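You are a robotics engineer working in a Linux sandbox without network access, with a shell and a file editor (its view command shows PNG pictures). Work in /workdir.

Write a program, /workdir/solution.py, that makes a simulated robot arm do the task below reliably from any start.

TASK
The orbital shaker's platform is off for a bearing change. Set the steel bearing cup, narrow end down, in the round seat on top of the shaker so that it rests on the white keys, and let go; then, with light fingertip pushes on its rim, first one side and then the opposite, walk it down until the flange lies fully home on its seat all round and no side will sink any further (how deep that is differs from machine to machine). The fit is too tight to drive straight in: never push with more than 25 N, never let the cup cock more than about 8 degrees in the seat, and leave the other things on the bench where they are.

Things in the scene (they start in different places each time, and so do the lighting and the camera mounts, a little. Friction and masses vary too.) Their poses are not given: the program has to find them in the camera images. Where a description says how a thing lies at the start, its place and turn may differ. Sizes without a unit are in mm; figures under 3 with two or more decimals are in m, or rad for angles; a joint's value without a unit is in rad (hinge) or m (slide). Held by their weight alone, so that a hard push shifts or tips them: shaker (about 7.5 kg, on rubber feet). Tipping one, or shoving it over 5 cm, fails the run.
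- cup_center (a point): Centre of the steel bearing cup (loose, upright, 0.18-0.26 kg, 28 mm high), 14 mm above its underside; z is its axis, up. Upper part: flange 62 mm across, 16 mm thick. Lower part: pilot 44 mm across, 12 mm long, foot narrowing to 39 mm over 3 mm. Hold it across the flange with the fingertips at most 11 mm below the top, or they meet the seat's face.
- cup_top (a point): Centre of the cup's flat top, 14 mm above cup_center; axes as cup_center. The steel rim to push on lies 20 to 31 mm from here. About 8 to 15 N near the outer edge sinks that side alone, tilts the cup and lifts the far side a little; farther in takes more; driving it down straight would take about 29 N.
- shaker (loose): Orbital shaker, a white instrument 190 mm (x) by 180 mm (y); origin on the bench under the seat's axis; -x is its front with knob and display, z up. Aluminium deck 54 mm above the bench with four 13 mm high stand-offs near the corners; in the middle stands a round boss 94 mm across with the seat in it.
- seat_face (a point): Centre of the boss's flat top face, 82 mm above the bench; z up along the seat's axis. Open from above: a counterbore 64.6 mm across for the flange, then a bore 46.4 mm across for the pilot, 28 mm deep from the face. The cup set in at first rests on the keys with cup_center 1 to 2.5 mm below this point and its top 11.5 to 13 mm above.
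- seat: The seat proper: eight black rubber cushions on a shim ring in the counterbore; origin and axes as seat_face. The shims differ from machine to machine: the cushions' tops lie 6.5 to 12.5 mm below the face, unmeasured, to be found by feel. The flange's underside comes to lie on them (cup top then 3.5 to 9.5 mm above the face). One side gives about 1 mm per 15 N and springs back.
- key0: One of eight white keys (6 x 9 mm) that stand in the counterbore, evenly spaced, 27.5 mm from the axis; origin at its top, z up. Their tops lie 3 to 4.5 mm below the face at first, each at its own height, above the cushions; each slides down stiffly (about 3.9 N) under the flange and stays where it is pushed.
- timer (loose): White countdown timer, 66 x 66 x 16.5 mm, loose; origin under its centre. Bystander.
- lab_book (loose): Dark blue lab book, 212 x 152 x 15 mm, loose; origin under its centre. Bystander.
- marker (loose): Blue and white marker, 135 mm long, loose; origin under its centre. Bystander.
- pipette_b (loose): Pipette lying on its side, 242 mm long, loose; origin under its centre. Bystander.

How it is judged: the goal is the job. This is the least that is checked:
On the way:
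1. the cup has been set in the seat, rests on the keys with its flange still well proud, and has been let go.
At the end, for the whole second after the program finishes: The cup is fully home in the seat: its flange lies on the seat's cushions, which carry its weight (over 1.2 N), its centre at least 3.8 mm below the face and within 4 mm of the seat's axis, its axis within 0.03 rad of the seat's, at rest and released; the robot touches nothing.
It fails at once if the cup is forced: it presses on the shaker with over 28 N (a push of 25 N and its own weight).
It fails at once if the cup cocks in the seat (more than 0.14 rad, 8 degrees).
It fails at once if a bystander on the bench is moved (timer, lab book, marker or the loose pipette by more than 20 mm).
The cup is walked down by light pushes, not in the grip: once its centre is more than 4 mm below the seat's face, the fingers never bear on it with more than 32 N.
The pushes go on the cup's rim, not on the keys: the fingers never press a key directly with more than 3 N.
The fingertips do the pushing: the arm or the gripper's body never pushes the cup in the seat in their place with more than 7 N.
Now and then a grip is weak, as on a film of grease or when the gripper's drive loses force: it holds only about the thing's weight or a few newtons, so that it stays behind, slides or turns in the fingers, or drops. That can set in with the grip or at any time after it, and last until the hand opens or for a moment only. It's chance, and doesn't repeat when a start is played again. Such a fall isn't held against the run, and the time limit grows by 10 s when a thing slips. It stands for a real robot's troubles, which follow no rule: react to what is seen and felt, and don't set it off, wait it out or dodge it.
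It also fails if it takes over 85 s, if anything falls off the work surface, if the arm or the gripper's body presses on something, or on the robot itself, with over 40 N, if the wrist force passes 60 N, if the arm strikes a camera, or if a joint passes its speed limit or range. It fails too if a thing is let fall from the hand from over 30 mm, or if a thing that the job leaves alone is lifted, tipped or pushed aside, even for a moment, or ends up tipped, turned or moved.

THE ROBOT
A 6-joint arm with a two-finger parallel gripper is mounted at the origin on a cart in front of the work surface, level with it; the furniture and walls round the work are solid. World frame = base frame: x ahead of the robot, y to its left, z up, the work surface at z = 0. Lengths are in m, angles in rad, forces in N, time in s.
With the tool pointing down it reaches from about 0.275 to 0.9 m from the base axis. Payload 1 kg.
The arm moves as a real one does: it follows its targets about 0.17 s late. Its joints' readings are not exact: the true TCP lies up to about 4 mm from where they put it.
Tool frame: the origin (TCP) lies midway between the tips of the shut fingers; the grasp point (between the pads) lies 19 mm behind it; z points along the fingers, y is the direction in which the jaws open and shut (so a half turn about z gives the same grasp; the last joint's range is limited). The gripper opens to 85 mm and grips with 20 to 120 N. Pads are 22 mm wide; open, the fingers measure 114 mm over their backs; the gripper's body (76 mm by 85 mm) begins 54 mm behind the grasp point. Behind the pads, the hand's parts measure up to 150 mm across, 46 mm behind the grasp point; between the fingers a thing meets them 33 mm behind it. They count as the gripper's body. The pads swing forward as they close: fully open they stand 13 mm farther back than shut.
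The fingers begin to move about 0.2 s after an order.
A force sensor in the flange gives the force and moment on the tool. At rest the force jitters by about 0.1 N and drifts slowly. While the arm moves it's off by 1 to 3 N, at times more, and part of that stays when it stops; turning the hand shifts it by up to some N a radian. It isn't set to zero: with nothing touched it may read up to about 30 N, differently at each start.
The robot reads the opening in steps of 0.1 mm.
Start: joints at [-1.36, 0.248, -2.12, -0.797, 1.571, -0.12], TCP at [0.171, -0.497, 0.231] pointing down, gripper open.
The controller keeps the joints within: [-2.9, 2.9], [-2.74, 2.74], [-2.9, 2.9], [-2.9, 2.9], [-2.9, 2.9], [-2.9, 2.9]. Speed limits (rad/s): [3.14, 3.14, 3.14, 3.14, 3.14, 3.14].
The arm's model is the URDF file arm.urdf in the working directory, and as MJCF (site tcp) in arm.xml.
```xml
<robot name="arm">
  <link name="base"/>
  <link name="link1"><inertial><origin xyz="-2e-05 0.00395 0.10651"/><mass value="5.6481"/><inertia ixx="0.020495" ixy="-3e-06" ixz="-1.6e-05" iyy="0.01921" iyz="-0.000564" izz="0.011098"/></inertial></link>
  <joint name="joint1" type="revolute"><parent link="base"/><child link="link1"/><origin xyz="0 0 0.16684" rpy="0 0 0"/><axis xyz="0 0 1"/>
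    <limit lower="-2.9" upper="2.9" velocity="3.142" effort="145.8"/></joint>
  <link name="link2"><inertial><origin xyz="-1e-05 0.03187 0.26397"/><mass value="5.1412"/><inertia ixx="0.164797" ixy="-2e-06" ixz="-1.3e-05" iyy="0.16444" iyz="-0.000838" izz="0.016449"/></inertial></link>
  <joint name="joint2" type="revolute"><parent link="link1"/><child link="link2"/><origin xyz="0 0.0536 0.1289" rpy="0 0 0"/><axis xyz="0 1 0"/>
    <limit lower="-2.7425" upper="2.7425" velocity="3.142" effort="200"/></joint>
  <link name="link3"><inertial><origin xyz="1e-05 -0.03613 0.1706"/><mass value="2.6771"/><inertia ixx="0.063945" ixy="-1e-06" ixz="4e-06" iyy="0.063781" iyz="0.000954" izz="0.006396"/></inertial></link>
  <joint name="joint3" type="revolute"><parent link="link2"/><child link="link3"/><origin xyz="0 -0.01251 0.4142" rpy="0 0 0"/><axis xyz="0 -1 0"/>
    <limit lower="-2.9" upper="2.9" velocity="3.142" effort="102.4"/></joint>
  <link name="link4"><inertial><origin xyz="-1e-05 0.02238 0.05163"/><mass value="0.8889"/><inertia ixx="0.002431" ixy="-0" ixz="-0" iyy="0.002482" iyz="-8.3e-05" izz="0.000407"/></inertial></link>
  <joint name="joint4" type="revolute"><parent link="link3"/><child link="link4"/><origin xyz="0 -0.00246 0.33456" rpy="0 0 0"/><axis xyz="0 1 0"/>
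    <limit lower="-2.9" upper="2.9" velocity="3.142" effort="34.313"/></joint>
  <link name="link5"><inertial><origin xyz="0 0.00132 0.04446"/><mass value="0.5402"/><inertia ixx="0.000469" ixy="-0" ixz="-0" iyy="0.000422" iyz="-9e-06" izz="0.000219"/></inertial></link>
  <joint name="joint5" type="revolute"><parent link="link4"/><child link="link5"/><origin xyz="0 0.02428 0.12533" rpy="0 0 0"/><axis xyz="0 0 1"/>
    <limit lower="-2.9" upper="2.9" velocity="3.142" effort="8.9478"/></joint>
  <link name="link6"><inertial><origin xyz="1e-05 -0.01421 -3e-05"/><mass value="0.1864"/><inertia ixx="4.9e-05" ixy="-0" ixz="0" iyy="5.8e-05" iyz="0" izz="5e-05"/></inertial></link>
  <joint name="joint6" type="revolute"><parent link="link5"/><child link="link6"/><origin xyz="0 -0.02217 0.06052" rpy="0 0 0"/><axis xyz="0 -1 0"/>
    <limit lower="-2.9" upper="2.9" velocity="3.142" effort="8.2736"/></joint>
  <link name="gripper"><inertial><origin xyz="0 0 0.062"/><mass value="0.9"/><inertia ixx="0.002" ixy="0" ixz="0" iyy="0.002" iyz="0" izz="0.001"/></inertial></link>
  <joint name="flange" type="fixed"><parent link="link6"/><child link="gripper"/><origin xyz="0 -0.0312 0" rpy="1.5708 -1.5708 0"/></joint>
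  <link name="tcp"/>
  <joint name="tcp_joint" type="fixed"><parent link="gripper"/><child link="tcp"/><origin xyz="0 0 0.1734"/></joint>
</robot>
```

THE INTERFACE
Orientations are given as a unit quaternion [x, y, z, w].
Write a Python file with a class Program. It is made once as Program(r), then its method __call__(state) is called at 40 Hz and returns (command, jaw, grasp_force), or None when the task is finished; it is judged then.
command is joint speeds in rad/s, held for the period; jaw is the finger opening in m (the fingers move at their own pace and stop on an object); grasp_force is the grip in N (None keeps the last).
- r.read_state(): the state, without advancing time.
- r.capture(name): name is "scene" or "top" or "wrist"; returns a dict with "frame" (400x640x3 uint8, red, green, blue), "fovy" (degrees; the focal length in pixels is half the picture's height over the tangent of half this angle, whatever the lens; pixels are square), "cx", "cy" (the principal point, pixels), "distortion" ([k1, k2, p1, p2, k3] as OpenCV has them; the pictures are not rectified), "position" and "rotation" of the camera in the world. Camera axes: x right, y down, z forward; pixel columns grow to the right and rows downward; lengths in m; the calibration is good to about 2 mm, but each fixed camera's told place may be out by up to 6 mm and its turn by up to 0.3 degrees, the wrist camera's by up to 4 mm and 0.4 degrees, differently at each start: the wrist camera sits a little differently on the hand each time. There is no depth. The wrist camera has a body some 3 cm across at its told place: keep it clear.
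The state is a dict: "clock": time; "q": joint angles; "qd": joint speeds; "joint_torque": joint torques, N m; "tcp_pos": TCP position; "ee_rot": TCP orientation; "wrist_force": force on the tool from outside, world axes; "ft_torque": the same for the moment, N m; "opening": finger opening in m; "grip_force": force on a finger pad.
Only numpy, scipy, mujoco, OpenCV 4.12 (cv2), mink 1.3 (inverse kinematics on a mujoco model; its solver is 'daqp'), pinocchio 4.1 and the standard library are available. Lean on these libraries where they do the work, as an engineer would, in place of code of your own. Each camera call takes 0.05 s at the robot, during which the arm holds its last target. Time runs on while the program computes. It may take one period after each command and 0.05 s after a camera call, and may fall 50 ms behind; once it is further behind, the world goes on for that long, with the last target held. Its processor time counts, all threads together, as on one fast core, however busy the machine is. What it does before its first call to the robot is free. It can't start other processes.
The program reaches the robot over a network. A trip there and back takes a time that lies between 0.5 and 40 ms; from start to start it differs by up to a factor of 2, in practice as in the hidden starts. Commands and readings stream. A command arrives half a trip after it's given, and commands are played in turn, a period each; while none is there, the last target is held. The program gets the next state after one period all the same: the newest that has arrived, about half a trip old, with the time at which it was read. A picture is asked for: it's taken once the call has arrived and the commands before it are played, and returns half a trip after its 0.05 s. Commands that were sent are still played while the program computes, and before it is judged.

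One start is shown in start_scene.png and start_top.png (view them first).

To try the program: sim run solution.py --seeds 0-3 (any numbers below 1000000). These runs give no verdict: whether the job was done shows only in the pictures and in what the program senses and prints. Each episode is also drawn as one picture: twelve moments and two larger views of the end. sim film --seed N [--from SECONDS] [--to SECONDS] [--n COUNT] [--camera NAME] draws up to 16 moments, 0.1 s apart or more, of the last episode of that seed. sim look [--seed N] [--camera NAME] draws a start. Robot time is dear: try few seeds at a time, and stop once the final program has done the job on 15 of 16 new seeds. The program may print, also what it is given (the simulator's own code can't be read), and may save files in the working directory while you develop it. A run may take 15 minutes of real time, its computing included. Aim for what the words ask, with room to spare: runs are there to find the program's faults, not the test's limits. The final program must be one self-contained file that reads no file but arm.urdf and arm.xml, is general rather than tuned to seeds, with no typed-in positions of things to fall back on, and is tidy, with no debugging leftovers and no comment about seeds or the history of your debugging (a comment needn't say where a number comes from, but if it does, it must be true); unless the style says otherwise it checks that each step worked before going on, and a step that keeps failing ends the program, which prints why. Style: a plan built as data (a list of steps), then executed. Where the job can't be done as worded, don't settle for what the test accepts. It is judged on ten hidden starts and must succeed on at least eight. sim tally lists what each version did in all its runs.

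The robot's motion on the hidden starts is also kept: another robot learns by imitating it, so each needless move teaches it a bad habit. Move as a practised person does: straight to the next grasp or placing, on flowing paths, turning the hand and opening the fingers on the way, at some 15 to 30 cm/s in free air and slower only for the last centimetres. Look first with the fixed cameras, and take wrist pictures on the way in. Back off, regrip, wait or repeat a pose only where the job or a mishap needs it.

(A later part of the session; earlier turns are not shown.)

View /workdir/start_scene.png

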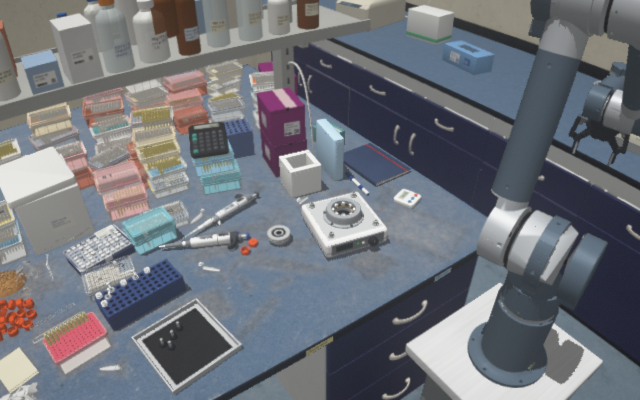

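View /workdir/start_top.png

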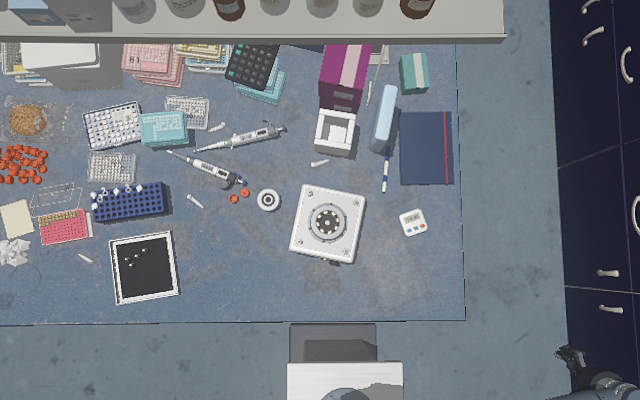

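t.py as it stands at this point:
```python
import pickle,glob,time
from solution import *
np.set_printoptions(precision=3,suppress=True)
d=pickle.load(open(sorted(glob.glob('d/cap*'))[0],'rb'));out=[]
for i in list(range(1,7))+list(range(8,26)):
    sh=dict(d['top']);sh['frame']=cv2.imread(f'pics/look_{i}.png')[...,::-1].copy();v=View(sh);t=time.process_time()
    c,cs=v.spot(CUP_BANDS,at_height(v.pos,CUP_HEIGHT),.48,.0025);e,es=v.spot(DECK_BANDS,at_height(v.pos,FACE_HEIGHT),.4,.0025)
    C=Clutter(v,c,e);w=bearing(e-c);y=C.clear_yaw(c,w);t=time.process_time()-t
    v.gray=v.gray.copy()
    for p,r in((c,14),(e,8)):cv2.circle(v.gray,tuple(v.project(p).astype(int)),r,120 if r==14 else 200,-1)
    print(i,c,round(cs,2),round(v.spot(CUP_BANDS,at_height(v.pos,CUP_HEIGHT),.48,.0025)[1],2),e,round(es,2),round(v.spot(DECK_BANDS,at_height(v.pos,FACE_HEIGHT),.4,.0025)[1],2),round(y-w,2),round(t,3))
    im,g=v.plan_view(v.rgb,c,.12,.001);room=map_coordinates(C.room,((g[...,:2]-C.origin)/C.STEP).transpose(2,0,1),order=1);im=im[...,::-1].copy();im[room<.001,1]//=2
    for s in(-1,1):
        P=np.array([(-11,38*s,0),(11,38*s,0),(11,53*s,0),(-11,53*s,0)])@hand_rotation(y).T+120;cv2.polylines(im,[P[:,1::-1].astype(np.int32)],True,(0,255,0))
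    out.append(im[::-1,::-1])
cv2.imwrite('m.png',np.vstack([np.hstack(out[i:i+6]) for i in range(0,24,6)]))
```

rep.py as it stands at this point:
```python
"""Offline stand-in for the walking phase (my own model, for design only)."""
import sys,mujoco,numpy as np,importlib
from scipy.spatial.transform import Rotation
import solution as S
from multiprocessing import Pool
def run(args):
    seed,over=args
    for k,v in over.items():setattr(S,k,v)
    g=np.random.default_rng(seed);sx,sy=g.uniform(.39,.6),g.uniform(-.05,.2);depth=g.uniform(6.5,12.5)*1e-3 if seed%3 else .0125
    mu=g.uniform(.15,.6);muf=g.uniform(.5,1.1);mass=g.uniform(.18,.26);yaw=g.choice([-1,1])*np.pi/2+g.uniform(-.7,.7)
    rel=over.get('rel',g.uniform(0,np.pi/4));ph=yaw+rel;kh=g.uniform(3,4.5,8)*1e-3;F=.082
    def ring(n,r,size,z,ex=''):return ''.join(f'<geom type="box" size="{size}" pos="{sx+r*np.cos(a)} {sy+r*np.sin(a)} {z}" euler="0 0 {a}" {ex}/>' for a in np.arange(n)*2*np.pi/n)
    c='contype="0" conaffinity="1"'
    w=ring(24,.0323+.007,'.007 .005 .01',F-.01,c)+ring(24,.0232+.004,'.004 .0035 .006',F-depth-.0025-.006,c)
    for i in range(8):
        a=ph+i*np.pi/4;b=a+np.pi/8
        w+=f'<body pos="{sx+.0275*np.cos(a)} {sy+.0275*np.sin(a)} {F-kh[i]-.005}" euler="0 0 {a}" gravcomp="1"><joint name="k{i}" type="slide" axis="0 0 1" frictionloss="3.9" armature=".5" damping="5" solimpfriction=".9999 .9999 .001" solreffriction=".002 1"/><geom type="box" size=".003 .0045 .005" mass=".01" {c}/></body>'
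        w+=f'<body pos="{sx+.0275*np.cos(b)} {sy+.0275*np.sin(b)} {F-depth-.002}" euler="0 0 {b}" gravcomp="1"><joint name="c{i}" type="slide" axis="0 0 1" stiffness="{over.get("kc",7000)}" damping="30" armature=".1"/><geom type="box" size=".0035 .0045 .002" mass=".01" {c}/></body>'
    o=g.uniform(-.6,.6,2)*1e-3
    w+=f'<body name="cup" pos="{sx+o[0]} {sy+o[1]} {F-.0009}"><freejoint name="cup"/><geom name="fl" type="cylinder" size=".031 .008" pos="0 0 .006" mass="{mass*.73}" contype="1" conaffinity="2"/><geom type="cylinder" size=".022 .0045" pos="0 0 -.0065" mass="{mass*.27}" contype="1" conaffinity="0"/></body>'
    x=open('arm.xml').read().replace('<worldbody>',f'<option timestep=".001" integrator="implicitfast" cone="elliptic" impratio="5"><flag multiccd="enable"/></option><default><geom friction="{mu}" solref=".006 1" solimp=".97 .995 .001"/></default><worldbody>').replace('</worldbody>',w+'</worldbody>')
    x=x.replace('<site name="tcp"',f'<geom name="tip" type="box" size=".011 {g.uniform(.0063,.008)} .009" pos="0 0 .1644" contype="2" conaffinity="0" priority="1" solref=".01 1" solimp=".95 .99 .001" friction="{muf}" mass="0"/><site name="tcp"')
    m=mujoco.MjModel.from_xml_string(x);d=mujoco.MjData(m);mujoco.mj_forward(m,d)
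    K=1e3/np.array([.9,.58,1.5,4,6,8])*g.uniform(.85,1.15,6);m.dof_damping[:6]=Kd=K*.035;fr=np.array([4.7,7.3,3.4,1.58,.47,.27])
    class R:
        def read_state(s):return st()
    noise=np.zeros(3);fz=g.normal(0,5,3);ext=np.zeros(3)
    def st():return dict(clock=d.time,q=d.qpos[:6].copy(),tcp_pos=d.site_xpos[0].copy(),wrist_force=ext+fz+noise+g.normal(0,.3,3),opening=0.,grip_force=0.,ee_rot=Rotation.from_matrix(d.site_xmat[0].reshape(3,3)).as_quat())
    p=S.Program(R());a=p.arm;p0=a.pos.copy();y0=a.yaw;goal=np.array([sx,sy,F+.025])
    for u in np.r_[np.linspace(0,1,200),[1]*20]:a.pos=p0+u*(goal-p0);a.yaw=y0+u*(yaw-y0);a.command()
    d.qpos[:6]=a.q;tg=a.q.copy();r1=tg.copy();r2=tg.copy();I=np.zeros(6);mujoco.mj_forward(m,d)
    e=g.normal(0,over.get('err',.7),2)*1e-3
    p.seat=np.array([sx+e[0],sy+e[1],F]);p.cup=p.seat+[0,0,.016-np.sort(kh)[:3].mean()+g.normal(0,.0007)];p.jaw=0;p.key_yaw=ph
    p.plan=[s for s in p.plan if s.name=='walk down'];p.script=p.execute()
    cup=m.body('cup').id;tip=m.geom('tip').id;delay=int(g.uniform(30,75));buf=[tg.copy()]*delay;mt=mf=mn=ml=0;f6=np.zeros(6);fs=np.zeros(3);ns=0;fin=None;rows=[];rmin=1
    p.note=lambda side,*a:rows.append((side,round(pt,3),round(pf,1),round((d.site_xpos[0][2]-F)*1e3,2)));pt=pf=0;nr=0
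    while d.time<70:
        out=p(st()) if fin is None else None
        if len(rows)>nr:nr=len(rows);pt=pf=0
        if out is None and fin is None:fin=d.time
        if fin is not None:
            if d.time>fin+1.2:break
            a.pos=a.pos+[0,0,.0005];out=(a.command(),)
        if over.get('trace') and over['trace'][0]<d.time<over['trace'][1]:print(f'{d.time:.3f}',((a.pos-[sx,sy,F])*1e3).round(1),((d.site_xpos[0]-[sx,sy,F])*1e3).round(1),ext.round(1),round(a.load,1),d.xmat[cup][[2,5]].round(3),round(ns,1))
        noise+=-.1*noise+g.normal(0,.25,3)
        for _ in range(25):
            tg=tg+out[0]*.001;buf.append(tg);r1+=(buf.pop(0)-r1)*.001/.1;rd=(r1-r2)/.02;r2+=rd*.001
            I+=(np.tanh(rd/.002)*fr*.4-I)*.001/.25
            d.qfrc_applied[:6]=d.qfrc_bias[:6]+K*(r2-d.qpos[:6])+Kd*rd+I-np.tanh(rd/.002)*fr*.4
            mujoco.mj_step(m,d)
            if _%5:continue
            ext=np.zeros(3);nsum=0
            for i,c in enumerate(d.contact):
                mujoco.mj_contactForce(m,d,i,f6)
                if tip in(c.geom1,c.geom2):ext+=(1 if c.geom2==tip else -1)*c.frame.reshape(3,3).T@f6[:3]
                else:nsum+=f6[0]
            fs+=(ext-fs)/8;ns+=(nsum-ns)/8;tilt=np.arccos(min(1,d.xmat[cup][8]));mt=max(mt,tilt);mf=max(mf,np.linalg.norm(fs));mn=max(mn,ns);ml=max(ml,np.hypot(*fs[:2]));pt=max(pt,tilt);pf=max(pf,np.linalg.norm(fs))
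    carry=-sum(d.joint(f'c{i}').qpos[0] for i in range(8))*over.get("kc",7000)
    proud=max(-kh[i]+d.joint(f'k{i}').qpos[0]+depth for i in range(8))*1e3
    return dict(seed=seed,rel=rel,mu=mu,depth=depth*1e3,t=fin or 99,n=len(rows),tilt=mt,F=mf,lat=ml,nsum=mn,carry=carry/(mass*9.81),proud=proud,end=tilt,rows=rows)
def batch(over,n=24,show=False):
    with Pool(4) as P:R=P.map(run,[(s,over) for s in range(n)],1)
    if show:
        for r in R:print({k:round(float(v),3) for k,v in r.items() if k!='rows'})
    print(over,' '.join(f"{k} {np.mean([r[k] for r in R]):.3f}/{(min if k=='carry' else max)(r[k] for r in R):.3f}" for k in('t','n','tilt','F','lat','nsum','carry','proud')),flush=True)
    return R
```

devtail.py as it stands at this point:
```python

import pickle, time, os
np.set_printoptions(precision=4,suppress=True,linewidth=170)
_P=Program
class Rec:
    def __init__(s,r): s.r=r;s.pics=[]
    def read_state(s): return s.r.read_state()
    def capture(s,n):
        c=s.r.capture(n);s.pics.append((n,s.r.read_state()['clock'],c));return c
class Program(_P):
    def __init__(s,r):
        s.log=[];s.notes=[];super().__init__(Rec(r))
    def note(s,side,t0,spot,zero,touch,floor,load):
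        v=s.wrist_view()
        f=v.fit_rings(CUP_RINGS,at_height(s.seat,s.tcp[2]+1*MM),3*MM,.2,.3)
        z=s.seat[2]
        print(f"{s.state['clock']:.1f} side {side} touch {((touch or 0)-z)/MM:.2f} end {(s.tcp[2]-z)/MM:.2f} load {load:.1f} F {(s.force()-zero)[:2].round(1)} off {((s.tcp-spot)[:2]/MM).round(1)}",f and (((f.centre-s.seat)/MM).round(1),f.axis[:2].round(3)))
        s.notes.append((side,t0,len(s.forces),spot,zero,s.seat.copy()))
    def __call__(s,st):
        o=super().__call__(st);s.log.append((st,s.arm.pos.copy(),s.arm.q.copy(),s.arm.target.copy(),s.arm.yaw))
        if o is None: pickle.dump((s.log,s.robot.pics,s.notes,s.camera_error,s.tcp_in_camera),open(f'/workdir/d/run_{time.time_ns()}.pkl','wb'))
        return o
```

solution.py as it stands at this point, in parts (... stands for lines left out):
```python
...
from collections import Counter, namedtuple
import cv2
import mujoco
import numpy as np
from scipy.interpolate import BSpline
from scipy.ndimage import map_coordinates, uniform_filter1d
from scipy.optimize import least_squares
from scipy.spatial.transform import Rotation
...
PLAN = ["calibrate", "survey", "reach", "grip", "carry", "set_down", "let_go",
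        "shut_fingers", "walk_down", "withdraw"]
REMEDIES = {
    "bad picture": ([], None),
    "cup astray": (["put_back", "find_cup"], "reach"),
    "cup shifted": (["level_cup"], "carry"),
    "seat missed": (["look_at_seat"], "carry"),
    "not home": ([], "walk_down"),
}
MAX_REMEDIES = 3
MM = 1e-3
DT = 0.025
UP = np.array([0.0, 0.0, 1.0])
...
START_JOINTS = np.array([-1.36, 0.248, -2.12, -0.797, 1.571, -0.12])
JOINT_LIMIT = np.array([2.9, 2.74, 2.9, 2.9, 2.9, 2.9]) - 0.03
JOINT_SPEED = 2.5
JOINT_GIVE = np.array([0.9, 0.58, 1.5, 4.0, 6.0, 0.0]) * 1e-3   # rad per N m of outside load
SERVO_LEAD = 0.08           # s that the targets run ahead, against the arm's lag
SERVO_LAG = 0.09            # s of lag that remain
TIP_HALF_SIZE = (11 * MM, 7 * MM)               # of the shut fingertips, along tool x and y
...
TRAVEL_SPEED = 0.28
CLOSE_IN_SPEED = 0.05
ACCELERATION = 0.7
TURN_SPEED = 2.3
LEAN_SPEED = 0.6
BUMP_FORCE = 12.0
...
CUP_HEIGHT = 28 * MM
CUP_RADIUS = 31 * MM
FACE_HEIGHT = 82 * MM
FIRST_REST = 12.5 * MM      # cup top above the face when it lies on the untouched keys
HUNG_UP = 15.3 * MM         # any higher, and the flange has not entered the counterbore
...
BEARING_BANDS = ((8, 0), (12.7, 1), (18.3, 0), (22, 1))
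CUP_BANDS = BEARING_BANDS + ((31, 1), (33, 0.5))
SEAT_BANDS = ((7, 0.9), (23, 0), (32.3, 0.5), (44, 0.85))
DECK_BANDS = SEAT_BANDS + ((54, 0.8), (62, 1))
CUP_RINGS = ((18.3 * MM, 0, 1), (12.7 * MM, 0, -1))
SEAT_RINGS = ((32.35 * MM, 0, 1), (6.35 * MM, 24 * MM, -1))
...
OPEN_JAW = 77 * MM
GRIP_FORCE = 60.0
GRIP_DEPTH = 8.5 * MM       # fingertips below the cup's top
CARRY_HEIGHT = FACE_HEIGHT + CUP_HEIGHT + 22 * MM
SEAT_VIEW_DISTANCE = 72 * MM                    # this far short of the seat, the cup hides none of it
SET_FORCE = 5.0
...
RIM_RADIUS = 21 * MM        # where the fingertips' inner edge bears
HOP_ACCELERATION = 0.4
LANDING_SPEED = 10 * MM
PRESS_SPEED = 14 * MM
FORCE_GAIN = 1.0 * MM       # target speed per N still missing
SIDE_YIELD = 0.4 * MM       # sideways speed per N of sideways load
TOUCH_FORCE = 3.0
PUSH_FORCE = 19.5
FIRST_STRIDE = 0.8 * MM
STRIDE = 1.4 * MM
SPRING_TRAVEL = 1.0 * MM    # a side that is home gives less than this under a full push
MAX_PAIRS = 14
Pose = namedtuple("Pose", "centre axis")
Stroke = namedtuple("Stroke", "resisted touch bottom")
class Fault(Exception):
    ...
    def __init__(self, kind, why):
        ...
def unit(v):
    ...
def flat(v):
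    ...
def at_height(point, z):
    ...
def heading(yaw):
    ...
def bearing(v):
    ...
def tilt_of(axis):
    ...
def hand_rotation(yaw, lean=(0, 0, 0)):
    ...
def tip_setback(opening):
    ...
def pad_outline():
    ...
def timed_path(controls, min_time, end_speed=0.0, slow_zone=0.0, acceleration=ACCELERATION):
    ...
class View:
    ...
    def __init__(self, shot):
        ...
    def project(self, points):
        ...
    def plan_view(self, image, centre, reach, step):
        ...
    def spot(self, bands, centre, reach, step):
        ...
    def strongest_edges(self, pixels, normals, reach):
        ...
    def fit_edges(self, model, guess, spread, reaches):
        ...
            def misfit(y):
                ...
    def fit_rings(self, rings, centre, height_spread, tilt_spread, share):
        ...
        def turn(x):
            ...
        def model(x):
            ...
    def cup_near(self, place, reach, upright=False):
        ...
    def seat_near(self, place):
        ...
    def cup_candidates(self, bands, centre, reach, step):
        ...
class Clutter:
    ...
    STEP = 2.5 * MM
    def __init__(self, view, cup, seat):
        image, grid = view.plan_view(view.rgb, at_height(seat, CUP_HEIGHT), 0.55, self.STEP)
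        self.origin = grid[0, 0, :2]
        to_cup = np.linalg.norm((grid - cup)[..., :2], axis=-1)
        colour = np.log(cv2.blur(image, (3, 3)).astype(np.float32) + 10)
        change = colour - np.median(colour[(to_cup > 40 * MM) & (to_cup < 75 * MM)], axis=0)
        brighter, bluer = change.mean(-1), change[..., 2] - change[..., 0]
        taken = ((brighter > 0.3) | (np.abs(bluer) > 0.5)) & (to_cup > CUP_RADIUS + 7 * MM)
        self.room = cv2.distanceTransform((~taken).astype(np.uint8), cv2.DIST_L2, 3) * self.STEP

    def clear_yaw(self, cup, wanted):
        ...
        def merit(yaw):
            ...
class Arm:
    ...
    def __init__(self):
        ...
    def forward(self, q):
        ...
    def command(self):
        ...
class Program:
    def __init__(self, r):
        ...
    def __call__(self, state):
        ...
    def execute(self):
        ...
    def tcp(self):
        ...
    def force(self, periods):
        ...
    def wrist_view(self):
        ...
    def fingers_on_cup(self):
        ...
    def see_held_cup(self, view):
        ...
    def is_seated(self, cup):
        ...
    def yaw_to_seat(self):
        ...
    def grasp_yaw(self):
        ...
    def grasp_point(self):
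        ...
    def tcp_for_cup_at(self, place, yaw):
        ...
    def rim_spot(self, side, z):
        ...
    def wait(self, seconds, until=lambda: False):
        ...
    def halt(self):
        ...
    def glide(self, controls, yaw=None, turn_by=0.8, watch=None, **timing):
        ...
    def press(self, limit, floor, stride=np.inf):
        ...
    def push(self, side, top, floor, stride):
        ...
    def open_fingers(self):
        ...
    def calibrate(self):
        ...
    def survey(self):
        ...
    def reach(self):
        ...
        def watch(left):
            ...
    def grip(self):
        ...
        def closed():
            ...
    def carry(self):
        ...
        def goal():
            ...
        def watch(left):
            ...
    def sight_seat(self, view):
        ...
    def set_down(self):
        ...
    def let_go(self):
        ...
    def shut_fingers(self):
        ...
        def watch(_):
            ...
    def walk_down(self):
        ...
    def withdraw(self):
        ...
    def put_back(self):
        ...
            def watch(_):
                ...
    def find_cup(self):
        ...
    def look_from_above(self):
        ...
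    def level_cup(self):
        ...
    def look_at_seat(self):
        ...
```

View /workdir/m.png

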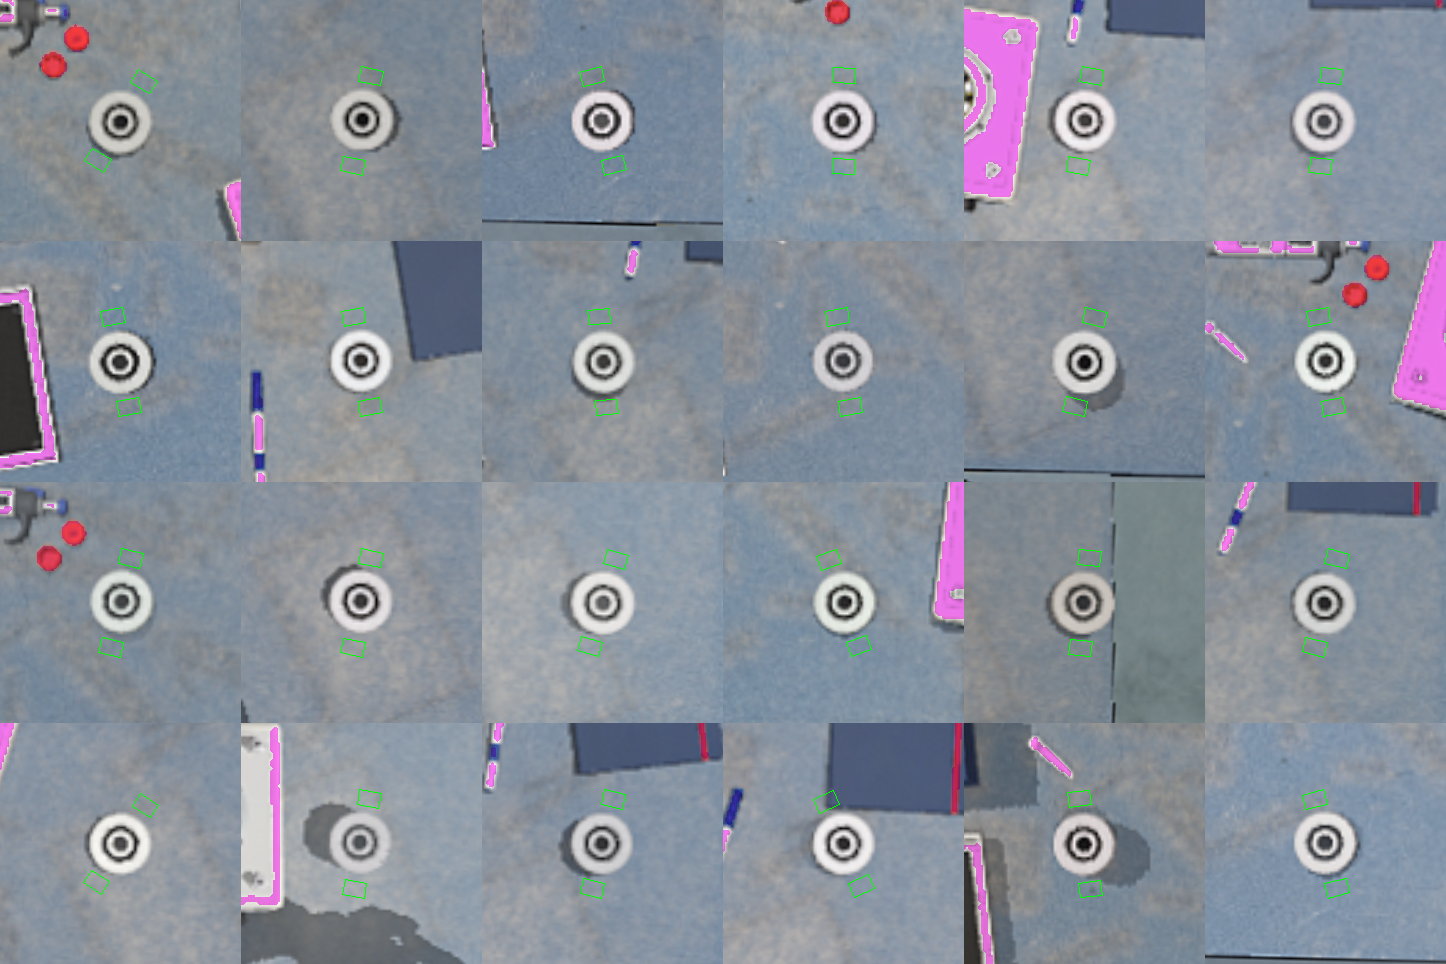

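```bash
cd /workdir; export OMP_NUM_THREADS=1 OPENBLAS_NUM_THREADS=1; python - <<'E'
s=open('/workdir/solution.py').read()
s=s.replace("""        taken = ((brighter > 0.3) | (np.abs(bluer) > 0.5)) & (to_cup > CUP_RADIUS + 7 * MM)
""","""        white, vivid, dark_blue = brighter > 0.22, np.abs(bluer) > 0.5, (brighter < -0.2) & (bluer > 0.12)
        taken = (white | vivid | dark_blue) & (to_cup > CUP_RADIUS + 7 * MM)
""")
open('/workdir/solution.py','w').write(s)
s=open('/workdir/t.py').read()
s=s.replace("(e,8)):cv2.circle(v.gray,tuple(v.project(p).astype(int)),r,120 if r==14 else 200,-1)","(e,16)):v.gray[tuple(slice(a-r,a+r) for a in v.project(p).astype(int)[::-1])]=np.random.normal(120 if r==14 else 215,3,(2*r,2*r))")
open('/workdir/t.py','w').write(s)
s=open('/workdir/rep.py').read()
s=s.replace("p=S.Program(R());","S.PLAN=['walk_down'];S.print=lambda *a:None;p=S.Program(R());").replace("p.cup=p.seat+[0,0,.016-np.sort(kh)[:3].mean()+g.normal(0,.0007)]","p.cup=S.Pose(p.seat+[0,0,.016-np.sort(kh)[:3].mean()+g.normal(0,.0007)],S.UP)").replace("    p.plan=[s for s in p.plan if s.name=='walk down'];p.script=p.execute()\n","")
s=s.replace("    p.note=lambda side,*a:rows.append((side,round(pt,3),round(pf,1),round((d.site_xpos[0][2]-F)*1e3,2)));","""    op=p.push
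    def push(side,*a):
        k=yield from op(side,*a);rows.append((side,round(pt,3),round(pf,1),round((k.bottom-F)*1e3,2)));return k
    p.push=push;""")
open('/workdir/rep.py','w').write(s)
E
python t.py | cut -c1-100; cat > t2.py <<'E'
from rep import *
batch({},24,True);batch(dict(rel=0),16)
E
python t2.py
cat > devtail.py <<'E'

import pickle, time, os
np.set_printoptions(precision=3,suppress=True,linewidth=170)
TILT=False
_P=Program
class Rec:
    def __init__(s,r): s.r=r;s.pics=[]
    def capture(s,n):
        c=s.r.capture(n);s.pics.append((n,s.r.read_state()['clock'],c));return c
class Program(_P):
    def __init__(s,r):
        s.log=[];s.notes=[];s.msg=[];super().__init__(Rec(r))
    def press(s,limit,floor,stride=np.inf):
        t0=len(s.forces);zero=s.force(8);spot=s.arm.pos.copy()
        k=yield from super().press(limit,floor,stride);z=s.seat[2]
        if limit>10:
            side=len(s.notes)%2*2+len(s.notes)//2%2;s.notes.append((side,t0,len(s.forces),spot,zero,s.seat.copy()))
            m=f"{side}:{((k.touch or 0)-z)/MM:.1f}>{(k.bottom-z)/MM:.1f}@{(s.force(2)-zero)[2]:.0f}"
            if TILT:
                s.arm.load*=1;f=s.wrist_view().fit_rings(CUP_RINGS,at_height(s.seat,s.tcp[2]),3*MM,.2,.3)
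                m+=f"/{np.hypot(*f.axis[:2]):.3f}" if f else ''
            s.msg.append(m)
        else: print(f"{s.state['clock']:.1f} set",k.resisted,(s.tcp+hand_rotation(s.arm.yaw,s.arm.lean)@s.held.centre-s.seat)/MM,s.force(2)-zero,'held',s.held.centre/MM,s.held.axis)
        return k
    def let_go(s):
        yield from super().let_go();print('rest',(s.cup.centre-s.seat)/MM,s.cup.axis)
    def withdraw(s):
        yield from super().withdraw()
        c=s.wrist_view().cup_near(at_height(s.seat,s.tcp[2]-.045),6*MM);print('end',c and ((c.centre-s.seat)/MM,c.axis))
    def __call__(s,st):
        o=super().__call__(st);s.log.append((st,s.arm.pos.copy(),s.arm.q.copy(),s.arm.target.copy(),s.arm.yaw))
        if o is None:
            print(' '.join(s.msg));pickle.dump((s.log,s.robot.pics,s.notes,s.camera_error,s.mount),open(f'/workdir/d/run_{time.time_ns()}.pkl','wb'))
        return o
E
cat solution.py devtail.py | sed 's/^TILT=False/TILT=True/' > dev.py; sim run dev.py --seeds 4-5
```

View /workdir/m.png

```text
1 [0.58  0.219 0.028] 0.88 0.54 [0.452 0.004 0.082] 0.87 0.63 0.0 0.088
2 [ 0.44  -0.156  0.028] 0.86 0.54 [0.512 0.199 0.082] 0.79 0.59 0.0 0.078
3 [0.36  0.332 0.028] 0.82 0.54 [0.427 0.054 0.082] 0.81 0.61 0.0 0.063
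4 [0.497 0.277 0.028] 0.85 0.54 [ 0.495 -0.001  0.082] 0.87 0.68 0.0 0.064
5 [ 0.525 -0.136  0.028] 0.81 0.54 [0.547 0.009 0.082] 0.83 0.63 0.0 0.064
6 [ 0.505 -0.181  0.028] 0.81 0.53 [0.54  0.129 0.082] 0.84 0.66 0.0 0.058
8 [0.432 0.414 0.028] 0.86 0.55 [0.49  0.092 0.082] 0.85 0.64 0.0 0.054
9 [ 0.575 -0.111  0.028] 0.86 0.55 [0.52  0.189 0.082] 0.84 0.55 0.0 0.059
10 [ 0.505 -0.098  0.028] 0.82 0.54 [0.487 0.122 0.082] 0.83 0.61 0.0 0.055
11 [0.44  0.344 0.028] 0.89 0.55 [ 0.495 -0.026  0.082] 0.83 0.67 0.0 0.055
12 [ 0.325 -0.196  0.028] 0.87 0.54 [0.4   0.142 0.082] 0.83 0.56 0.0 0.06
13 [0.57  0.309 0.028] 0.86 0.55 [0.597 0.134 0.082] 0.83 0.62 0.0 0.061
14 [0.6   0.237 0.028] 0.84 0.55 [ 0.542 -0.026  0.082] 0.81 0.64 0.0 0.056
15 [ 0.387 -0.133  0.028] 0.84 0.55 [0.44  0.134 0.082] 0.84 0.66 0.0 0.059
16 [ 0.42  -0.216  0.028] 0.87 0.55 [0.497 0.039 0.082] 0.83 0.69 0.0 0.057
17 [0.447 0.222 0.028] 0.85 0.54 [0.512 0.037 0.082] 0.86 0.67 0.0 0.06
18 [ 0.437 -0.308  0.028] 0.87 0.55 [ 0.465 -0.033  0.082] 0.85 0.54 0.0 0.058
19 [ 0.485 -0.211  0.028] 0.85 0.54 [0.547 0.034 0.082] 0.86 0.66 0.0 0.068
20 [ 0.447 -0.088  0.028] 0.86 0.54 [0.57  0.104 0.082] 0.85 0.66 0.0 0.07
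21 [ 0.42  -0.141  0.028] 0.81 0.54 [0.447 0.029 0.082] 0.78 0.64 0.0 0.104
22 [ 0.482 -0.181  0.028] 0.85 0.54 [0.545 0.082 0.082] 0.83 0.67 0.0 0.096
23 [ 0.527 -0.176  0.028] 0.86 0.54 [0.425 0.067 0.082] 0.87 0.58 0.52 0.091
24 [0.512 0.389 0.028] 0.83 0.54 [0.56  0.017 0.082] 0.83 0.67 -0.35 0.093
25 [0.377 0.309 0.028] 0.85 0.54 [ 0.467 -0.038  0.082] 0.84 0.7 0.0 0.081
seed 4: ran (57.32 s, 0.15 s of it while the program computed)
  peaks (forces smoothed over 0.04 s; joint_speed as a share of its limit): {'wrist_N': 20.72, 'joint_speed': 0.3}
  printed:
    7.8 set True [ 0.283 -0.197 12.27 ] [-2.605 -0.108  4.986] held [  0.467  -0.125 -12.693] [ 0.003 -0.    -1.   ]
    rest [ 0.04  -0.272 12.153] [-0.003 -0.01   1.   ]
    Giving up at 'walk_down': the cup does not come to rest on the cushions.
    0:12.5>11.7@11 2:-83.3>11.4@3/0.011 1:11.9>10.2@15/0.061 3:12.8>10.2@12/0.041 0:-83.3>8.2@-0 2:11.6>8.7@11/0.041 1:-83.3>6.6@-1/0.035 3:9.9>6.9@13/0.092 0:9.7>5.5@13 2:9.1>5.5@15/0.079 1:-83.3>3.3@-1/0.011 3:6.8>4.6@20/0.069 0:-83.3>2.5@-0 2:5.9>4.7@19/0.059 1:-83.3>2.4@-1/0.036 3:5.3>4.7@19/0.060 0:-83.3>2.6@-1 2:5.3>4.6@19/0.060 1:-83.3>2.3@-1/0.028 3:5.1>4.6@20/0.051 0:-83.3>2.5@-1 2:5.3>4.5@20/0.047 1:-83.3>2.2@-1/0.023 3:5.2>4.6@19/0.043 0:-83.3>2.5@-1 2:5.2>4.5@19/0.046 1:-83.3>2.2@-0/0.021 3:5.2>4.6@19/0.045
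seed 5: ran (60.27 s, 0.15 s of it while the program computed)
  peaks (forces smoothed over 0.04 s; joint_speed as a share of its limit): {'wrist_N': 20.44, 'joint_speed': 0.45}
  printed:
    6.2 set True [ 0.608  0.403 12.826] [-2.701  0.171  5.288] held [  0.616  -0.091 -13.074] [ 0.005 -0.005 -1.   ]
    rest [ 0.401  0.26  12.697] [-0.007  0.012  1.   ]
    Giving up at 'walk_down': the cup does not come to rest on the cushions.
    0:13.4>12.1@4 2:-82.9>12.0@-1/0.014 1:13.5>10.3@12/0.087 3:-82.9>9.5@0/0.055 0:12.2>8.8@14 2:13.2>8.4@13/0.058 1:9.0>6.9@3/0.090 3:-82.9>7.1@0/0.065 0:9.2>5.6@14 2:9.2>5.6@13/0.039 1:6.3>4.5@20/0.070 3:-82.9>3.0@-1/0.055 0:5.9>4.2@19 2:6.2>3.9@19/0.043 1:4.7>4.2@19/0.049 3:-82.9>2.1@-1/0.026 0:5.0>4.1@19 2:4.7>4.0@19/0.038 1:4.8>4.2@19/0.047 3:-82.9>1.4@-0/0.007 0:4.8>4.1@19 2:4.6>4.0@19/0.034 1:4.8>4.0@20/0.055 3:-82.9>1.3@-1/0.007 0:4.8>4.1@19 2:4.7>4.0@19/0.037 1:4.8>4.0@19/0.058 3:-82.9>1.3@-1/0.002
seed 4 drawn, picture: /workdir/pics/film_9_4.png
seed 5 drawn, picture: /workdir/pics/film_9_5.png
2 run
multiprocessing.pool.RemoteTraceback: 
"""
Traceback (most recent call last):
  File "/workdir/solution.py", line 390, in execute
    skip_to = yield from getattr(self, name)() or ()
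              ^^^^^^^^^^^^^^^^^^^^^^^^^^^^^^^^^^^^^^
  File "/workdir/solution.py", line 700, in walk_down
    raise Fault("cup astray", "the fingertips do not meet the cup")
solution.Fault: the fingertips do not meet the cup

During handling of the above exception, another exception occurred:

Traceback (most recent call last):
  File "/workdir/rep.py", line 40, in run
    out=p(st()) if fin is None else None
        ~^^^^^^
  File "/workdir/solution.py", line 379, in __call__
    next(self.script)
    ~~~~^^^^^^^^^^^^^
  File "/workdir/solution.py", line 401, in execute
    todo = extra + (PLAN[PLAN.index(resume_at):] if resume_at else [name] + todo)
                         ~~~~~~~~~~^^^^^^^^^^^
ValueError: 'reach' is not in list
"""

The above exception was the direct cause of the following exception:

Traceback (most recent call last):
  File "/workdir/t2.py", line 2, in <module>
    batch({},24,True);batch(dict(rel=0),16)
    ~~~~~^^^^^^^^^^^^
  File "/workdir/rep.py", line 64, in batch
    with Pool(4) as P:R=P.map(run,[(s,over) for s in range(n)],1)
                        ~~~~~^^^^^^^^^^^^^^^^^^^^^^^^^^^^^^^^^^^^
ValueError: 'reach' is not in list
```

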